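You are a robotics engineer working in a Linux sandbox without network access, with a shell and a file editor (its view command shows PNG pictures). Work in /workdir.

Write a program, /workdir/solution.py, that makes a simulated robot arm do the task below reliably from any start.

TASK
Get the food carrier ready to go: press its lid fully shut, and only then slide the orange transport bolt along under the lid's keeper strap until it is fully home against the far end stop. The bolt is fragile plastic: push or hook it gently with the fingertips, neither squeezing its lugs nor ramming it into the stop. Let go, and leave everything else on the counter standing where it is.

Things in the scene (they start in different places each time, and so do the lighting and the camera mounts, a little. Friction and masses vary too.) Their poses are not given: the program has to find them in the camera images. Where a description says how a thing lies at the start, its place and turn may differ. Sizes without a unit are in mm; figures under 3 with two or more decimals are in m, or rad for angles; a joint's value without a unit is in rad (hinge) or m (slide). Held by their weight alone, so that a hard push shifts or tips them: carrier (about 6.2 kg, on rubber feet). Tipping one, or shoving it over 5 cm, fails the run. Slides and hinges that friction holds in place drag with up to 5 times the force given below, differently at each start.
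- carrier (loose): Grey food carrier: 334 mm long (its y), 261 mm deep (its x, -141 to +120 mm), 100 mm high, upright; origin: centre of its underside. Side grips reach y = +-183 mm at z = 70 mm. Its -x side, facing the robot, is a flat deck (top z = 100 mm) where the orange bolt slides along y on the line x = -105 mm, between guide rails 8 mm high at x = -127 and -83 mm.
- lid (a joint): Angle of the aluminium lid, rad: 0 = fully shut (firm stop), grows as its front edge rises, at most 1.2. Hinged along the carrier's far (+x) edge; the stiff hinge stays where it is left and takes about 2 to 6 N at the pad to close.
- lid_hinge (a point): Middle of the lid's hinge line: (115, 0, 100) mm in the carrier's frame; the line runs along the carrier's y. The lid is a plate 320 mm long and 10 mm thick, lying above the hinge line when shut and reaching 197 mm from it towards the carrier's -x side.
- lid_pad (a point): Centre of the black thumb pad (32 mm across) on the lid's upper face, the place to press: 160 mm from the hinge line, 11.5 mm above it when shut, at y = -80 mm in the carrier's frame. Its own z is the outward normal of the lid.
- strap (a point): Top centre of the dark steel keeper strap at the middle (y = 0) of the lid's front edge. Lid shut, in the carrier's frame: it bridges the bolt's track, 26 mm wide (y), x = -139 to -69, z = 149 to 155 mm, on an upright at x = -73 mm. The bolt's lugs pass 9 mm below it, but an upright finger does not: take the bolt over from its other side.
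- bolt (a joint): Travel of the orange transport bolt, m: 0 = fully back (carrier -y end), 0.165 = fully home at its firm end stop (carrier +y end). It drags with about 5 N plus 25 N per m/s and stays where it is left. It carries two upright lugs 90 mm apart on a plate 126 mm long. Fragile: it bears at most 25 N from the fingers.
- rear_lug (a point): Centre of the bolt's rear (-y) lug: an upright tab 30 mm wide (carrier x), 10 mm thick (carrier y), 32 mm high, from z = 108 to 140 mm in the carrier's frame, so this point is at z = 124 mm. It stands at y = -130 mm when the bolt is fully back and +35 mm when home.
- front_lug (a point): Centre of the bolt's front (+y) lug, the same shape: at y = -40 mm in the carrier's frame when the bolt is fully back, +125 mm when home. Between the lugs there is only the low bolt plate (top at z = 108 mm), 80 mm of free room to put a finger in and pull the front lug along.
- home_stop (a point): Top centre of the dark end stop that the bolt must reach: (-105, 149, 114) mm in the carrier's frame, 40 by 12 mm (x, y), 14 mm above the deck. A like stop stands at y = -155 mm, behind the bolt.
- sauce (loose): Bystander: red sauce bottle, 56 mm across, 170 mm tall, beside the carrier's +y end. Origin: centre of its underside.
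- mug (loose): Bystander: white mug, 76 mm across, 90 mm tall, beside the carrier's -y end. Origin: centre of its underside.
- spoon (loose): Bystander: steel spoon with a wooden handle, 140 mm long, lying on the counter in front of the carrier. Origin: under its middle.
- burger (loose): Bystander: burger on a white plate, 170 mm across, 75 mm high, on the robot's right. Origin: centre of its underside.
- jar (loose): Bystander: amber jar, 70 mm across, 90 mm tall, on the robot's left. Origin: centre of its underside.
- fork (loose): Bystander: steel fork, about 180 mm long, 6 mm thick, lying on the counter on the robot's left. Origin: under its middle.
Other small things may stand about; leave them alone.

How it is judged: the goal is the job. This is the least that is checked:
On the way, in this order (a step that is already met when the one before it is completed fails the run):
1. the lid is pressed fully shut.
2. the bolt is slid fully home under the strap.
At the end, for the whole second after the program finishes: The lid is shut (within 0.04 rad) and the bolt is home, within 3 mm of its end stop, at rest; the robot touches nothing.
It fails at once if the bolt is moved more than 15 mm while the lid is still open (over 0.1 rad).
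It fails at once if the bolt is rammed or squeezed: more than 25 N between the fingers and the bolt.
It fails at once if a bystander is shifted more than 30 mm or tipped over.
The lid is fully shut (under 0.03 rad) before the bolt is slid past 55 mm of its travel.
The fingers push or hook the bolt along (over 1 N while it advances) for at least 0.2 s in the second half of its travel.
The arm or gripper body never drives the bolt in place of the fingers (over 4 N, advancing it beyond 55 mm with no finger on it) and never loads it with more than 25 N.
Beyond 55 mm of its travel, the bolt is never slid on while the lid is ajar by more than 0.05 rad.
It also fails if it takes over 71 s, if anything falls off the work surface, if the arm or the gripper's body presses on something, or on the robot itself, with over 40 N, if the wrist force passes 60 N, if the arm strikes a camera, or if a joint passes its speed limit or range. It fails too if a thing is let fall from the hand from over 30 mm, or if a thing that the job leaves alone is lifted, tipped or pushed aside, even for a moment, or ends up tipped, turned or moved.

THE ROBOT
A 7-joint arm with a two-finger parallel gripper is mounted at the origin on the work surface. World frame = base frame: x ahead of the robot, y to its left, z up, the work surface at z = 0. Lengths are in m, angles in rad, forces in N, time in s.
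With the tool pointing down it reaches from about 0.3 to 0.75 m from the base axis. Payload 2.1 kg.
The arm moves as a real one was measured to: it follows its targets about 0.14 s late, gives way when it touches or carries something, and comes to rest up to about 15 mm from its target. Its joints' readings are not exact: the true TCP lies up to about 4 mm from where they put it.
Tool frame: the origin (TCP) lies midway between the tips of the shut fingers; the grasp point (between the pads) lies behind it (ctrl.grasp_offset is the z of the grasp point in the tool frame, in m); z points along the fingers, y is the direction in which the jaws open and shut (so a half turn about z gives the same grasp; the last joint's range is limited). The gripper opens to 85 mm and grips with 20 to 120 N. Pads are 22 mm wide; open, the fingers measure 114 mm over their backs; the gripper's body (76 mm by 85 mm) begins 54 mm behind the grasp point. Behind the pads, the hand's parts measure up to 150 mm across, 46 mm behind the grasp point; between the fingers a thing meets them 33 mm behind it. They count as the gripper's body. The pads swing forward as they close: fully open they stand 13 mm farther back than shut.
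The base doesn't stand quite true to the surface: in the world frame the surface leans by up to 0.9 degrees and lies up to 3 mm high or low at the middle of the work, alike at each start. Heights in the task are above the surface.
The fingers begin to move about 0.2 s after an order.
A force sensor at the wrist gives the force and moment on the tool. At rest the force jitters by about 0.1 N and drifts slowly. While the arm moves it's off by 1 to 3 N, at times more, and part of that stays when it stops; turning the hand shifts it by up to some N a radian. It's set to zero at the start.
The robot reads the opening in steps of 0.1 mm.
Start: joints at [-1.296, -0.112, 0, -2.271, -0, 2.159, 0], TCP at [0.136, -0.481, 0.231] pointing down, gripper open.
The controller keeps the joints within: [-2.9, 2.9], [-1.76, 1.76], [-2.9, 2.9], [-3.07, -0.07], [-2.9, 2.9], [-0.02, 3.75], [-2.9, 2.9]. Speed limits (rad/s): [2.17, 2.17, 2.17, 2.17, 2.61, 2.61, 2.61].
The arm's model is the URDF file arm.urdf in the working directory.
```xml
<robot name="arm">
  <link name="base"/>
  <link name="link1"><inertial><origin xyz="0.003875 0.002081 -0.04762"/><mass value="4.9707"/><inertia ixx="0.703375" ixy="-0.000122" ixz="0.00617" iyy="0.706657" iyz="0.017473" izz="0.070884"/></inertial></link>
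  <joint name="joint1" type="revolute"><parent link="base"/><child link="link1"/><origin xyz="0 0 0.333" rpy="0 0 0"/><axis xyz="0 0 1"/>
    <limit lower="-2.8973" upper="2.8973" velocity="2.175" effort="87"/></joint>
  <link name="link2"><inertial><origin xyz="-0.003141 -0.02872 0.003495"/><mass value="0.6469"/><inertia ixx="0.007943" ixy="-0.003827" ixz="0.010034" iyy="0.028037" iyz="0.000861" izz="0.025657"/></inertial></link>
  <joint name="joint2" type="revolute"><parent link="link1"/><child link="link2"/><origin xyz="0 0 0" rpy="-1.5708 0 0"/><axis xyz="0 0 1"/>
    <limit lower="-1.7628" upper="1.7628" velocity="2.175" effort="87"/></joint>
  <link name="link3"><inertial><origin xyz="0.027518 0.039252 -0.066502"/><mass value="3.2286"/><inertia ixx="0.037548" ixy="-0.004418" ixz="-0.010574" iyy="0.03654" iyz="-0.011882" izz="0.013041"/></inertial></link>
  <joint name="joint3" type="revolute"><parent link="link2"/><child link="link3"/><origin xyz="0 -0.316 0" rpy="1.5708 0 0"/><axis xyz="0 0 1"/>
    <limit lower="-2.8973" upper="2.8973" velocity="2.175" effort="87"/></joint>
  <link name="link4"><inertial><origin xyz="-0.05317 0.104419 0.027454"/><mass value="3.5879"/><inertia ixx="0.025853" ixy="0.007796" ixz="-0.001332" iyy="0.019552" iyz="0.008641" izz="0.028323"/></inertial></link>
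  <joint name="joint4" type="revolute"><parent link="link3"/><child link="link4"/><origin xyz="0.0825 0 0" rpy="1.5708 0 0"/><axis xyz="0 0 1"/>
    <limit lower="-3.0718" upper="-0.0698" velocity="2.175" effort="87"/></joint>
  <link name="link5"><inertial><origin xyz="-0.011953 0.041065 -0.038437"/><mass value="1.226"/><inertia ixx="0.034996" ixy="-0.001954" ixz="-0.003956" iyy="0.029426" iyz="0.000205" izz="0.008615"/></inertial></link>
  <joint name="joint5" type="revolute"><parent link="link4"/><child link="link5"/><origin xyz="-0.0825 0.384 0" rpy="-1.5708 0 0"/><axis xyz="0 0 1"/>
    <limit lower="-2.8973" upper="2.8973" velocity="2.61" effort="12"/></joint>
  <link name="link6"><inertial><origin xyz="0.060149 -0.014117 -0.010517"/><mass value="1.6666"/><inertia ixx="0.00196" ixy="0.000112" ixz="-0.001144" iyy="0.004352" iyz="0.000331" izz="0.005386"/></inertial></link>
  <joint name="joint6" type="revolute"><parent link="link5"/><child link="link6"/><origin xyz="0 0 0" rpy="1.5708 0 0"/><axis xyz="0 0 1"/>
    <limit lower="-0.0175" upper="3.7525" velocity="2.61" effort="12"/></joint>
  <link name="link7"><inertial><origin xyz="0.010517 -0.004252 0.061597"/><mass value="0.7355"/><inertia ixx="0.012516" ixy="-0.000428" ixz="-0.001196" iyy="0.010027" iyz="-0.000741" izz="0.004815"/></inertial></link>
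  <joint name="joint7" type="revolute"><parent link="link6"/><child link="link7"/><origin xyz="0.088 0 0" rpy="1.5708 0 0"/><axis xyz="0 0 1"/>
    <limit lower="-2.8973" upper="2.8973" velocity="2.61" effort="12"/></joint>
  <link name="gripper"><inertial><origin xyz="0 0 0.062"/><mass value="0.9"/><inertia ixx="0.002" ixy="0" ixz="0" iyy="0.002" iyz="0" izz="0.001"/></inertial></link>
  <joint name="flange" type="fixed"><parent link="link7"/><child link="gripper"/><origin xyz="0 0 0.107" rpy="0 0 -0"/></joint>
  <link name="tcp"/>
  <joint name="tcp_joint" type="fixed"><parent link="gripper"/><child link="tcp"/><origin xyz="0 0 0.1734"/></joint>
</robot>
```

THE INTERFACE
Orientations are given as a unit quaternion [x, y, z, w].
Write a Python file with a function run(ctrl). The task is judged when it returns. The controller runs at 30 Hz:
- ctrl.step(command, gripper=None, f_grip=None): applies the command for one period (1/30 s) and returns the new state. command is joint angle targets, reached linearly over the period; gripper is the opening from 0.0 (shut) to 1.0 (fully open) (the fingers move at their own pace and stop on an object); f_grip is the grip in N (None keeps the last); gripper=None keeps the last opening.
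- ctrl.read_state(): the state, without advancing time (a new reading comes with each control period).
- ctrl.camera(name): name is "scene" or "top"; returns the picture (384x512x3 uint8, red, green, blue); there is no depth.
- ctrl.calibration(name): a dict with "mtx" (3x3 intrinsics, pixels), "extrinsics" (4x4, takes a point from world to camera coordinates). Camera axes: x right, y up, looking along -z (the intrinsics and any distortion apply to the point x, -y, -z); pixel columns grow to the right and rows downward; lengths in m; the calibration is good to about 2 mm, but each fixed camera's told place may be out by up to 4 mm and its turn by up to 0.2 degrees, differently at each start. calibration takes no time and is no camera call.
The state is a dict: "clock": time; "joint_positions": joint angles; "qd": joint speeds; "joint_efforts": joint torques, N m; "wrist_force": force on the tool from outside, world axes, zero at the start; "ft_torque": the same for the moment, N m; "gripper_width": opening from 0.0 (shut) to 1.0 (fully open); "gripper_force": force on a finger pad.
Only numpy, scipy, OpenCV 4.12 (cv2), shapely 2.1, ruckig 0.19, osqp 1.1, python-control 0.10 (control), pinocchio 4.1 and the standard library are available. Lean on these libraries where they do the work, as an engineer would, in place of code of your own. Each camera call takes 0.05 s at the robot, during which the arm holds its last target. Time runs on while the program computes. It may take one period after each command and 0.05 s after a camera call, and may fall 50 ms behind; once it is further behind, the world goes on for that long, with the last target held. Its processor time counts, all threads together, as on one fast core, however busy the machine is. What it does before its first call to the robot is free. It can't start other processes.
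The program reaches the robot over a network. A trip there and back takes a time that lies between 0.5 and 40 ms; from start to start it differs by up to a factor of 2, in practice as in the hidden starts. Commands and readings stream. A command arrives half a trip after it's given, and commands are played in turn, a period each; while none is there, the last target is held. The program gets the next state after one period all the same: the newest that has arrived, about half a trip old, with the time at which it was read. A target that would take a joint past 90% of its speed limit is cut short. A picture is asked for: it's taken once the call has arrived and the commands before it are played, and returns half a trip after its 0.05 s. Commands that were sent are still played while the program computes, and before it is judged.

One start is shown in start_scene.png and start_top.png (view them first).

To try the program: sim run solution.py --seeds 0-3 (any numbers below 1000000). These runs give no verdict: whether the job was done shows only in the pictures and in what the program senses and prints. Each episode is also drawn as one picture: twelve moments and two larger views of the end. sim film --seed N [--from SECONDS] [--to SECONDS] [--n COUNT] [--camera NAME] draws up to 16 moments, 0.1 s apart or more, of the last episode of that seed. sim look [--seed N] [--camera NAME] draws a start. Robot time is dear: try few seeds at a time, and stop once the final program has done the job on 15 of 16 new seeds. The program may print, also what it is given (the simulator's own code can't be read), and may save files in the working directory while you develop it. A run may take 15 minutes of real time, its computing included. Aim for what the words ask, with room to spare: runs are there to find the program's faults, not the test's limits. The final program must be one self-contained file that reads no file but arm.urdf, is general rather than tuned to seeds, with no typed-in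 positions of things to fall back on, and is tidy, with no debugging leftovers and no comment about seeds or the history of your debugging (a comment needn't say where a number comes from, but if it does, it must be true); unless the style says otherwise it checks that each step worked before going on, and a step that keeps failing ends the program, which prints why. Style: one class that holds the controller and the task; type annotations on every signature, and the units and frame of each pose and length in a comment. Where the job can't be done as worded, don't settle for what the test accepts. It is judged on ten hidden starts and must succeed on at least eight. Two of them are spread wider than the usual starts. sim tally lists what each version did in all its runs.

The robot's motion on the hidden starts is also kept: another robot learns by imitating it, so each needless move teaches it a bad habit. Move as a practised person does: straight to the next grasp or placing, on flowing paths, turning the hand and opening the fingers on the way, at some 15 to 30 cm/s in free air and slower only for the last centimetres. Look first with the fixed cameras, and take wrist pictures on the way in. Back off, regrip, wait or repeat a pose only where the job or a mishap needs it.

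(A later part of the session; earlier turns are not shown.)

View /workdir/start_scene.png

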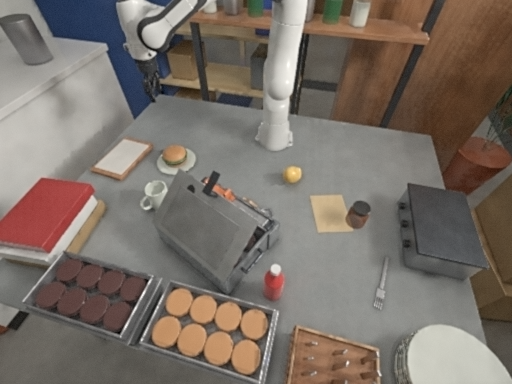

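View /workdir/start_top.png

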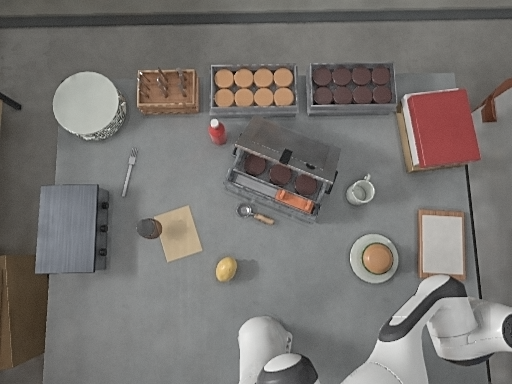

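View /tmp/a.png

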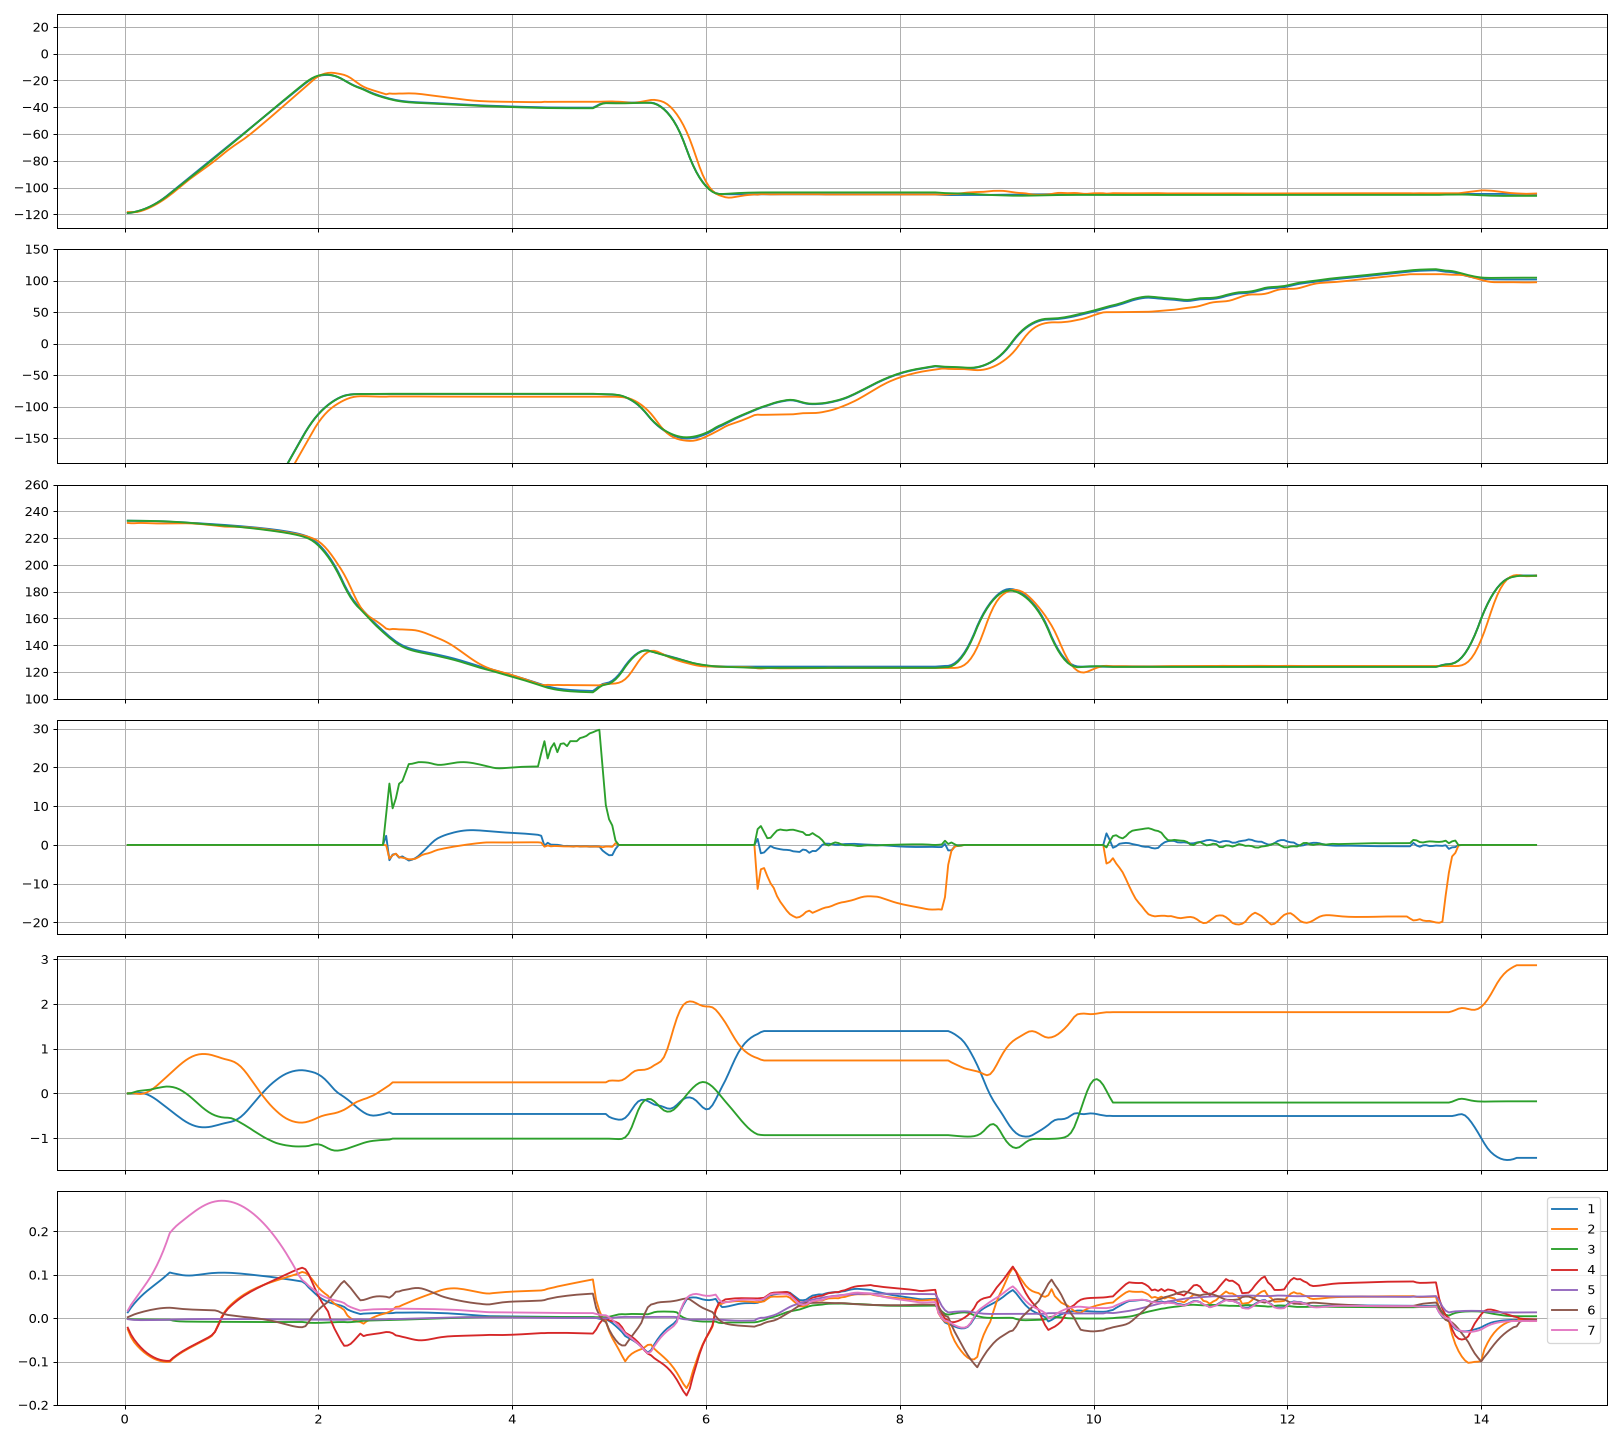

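```bash
cd /workdir; cat > dev/wrap.txt <<'E'


class _Logged(CarrierTask):
    def _step(self, *a, **k):
        super()._step(*a, **k)
        self.log.append(dict(self.state, cmd=self.ctrl.last, aim=self._aim(), trim=self.trim.copy(), tip=self._tip(), F=self._force(), speed=self.speed))
    def _push(self, points, goal, cap, **k):
        n=len(self.log); r = super()._push(points, goal, cap, **k)
        F=np.array([l['F'] for l in self.log[n:]]); N=np.linalg.norm(F,axis=1)
        print('push t %.1f-%.1f touched %s short %.1f medF %s peak %.1f'%(self.log[n]['clock'],self.log[-1]['clock'],r[0] and round(r[0]*1e3,1),r[1]*1e3,np.median(F[N>3],0).round(1) if (N>3).any() else None,N.max()))
        return r
class _Tap:
    def __init__(s,c): s.c=c
    def __getattr__(s,k): return getattr(s.c,k)
    def step(s,c,**k): s.last=np.array(c); return s.c.step(c,**k)
def run(ctrl):
    import pickle
    np.set_printoptions(precision=4,suppress=True,linewidth=200)
    t=_Logged(_Tap(ctrl)); t.log=[]
    try:
        t.run(); f0=t.fit.copy(); print('fit',f0[:6],'end',t.state['clock'])
        v0=dict(t.views); t._back_away(True); t._locate_carrier()
        print('after: moved',((t.fit-f0)[:4]*1e3).round(1),'lid %.3f bolt %.1f score %.2f'%(t.fit[4],t.fit[5]*1e3,t._edge_score(t.fit,.5)))
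    finally:
        fn='/workdir/data/run_%d.pkl'%(abs(ctrl.calibration('top')['extrinsics'][0][3])*1e7); print(fn)
        pickle.dump((t.log,t.fit,t.views),open(fn,'wb'))
E
cat solution.py dev/wrap.txt > dev/logged.py; sim run dev/logged.py --seeds 0-3
```

```text
seed 0: ran (19.07 s, 0.34 s of it while the program computed)
  peaks (forces smoothed over 0.04 s; joint_speed as a share of its limit): {'wrist_N': 18.0, 'joint_speed': 0.36}
  printed:
    push t 3.3-6.2 touched 24.7 short -4.4 medF [-2.1 -0.2  4.2] peak 14.4
    push t 7.4-9.2 touched 11.7 short -0.5 medF [ -1.8 -12.8   1.4] peak 15.4
    push t 10.6-13.3 touched 8.6 short -0.1 medF [  4.2 -13.2  -7.1] peak 18.2
    Done: the lid is shut and the bolt is home.
    fit [ 0.5572 -0.0252  0.001   0.0522  0.6799  0.0308] end 14.2
    after: moved [-0.2 -1.2  1.7 -1.3] lid 0.008 bolt 166.4 score 0.88
    /workdir/data/run_68668.pkl
seed 1: ran (18.82 s, 0.38 s of it while the program computed)
  peaks (forces smoothed over 0.04 s; joint_speed as a share of its limit): {'wrist_N': 14.05, 'joint_speed': 0.34}
  printed:
    push t 3.2-5.8 touched 23.7 short -4.0 medF [-0.3 -0.5  3.9] peak 13.0
    push t 7.1-9.2 touched 12.4 short -0.1 medF [ -0.6 -10.8   1.1] peak 12.7
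    push t 10.5-12.9 touched 8.3 short 3.8 medF [ -0.6 -10.6  -0.2] peak 14.4
    Done: the lid is shut and the bolt is home.
    fit [ 0.5928 -0.0371  0.001   0.1474  0.4696  0.0112] end 13.8833
    after: moved [-0.7 -1.9 -0.3 -1.9] lid 0.003 bolt 166.4 score 0.84
    /workdir/data/run_270616.pkl
seed 2: ran (18.5 s, 0.37 s of it while the program computed)
  peaks (forces smoothed over 0.04 s; joint_speed as a share of its limit): {'wrist_N': 13.0, 'joint_speed': 0.36}
  printed:
    push t 3.2-5.8 touched 20.5 short -3.4 medF [-0.6 -0.9  4.5] peak 13.8
    push t 7.0-8.8 touched 11.4 short -0.5 medF [-2.8 -7.7  3.2] peak 11.1
    push t 10.2-12.7 touched 9.3 short 0.8 medF [ 2.1 -7.1 -3.4] peak 11.8
    Done: the lid is shut and the bolt is home.
    fit [ 0.5659 -0.0192 -0.0001 -0.1275  0.5789  0.0253] end 13.6083
    after: moved [ 2.3 -0.2  3.1 -0.8] lid -0.007 bolt 165.3 score 0.84
    /workdir/data/run_60851.pkl
seed 3: ran (18.29 s, 0.39 s of it while the program computed)
  peaks (forces smoothed over 0.04 s; joint_speed as a share of its limit): {'wrist_N': 12.55, 'joint_speed': 0.33}
  printed:
    push t 3.0-5.4 touched 23.0 short -5.4 medF [-0.1 -0.9  3.9] peak 18.6
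    push t 6.7-8.6 touched 20.9 short -0.0 medF [-0.1 -8.4  0.2] peak 10.7
    push t 10.0-12.7 touched 8.5 short -2.1 medF [-0.7 -7.5 -0.8] peak 12.5
    Done: the lid is shut and the bolt is home.
    fit [ 0.5743 -0.1204  0.0028  0.0389  0.3774  0.0091] end 13.6
    after: moved [ 0.  -0.8  0.1  2.9] lid 0.003 bolt 165.4 score 0.87
    /workdir/data/run_220801.pkl
seed 0 drawn, picture: /workdir/pics/film_29_0.png
seed 1 drawn, picture: /workdir/pics/film_29_1.png
seed 2 drawn, picture: /workdir/pics/film_29_2.png
seed 3 drawn, picture: /workdir/pics/film_29_3.png
4 run
```

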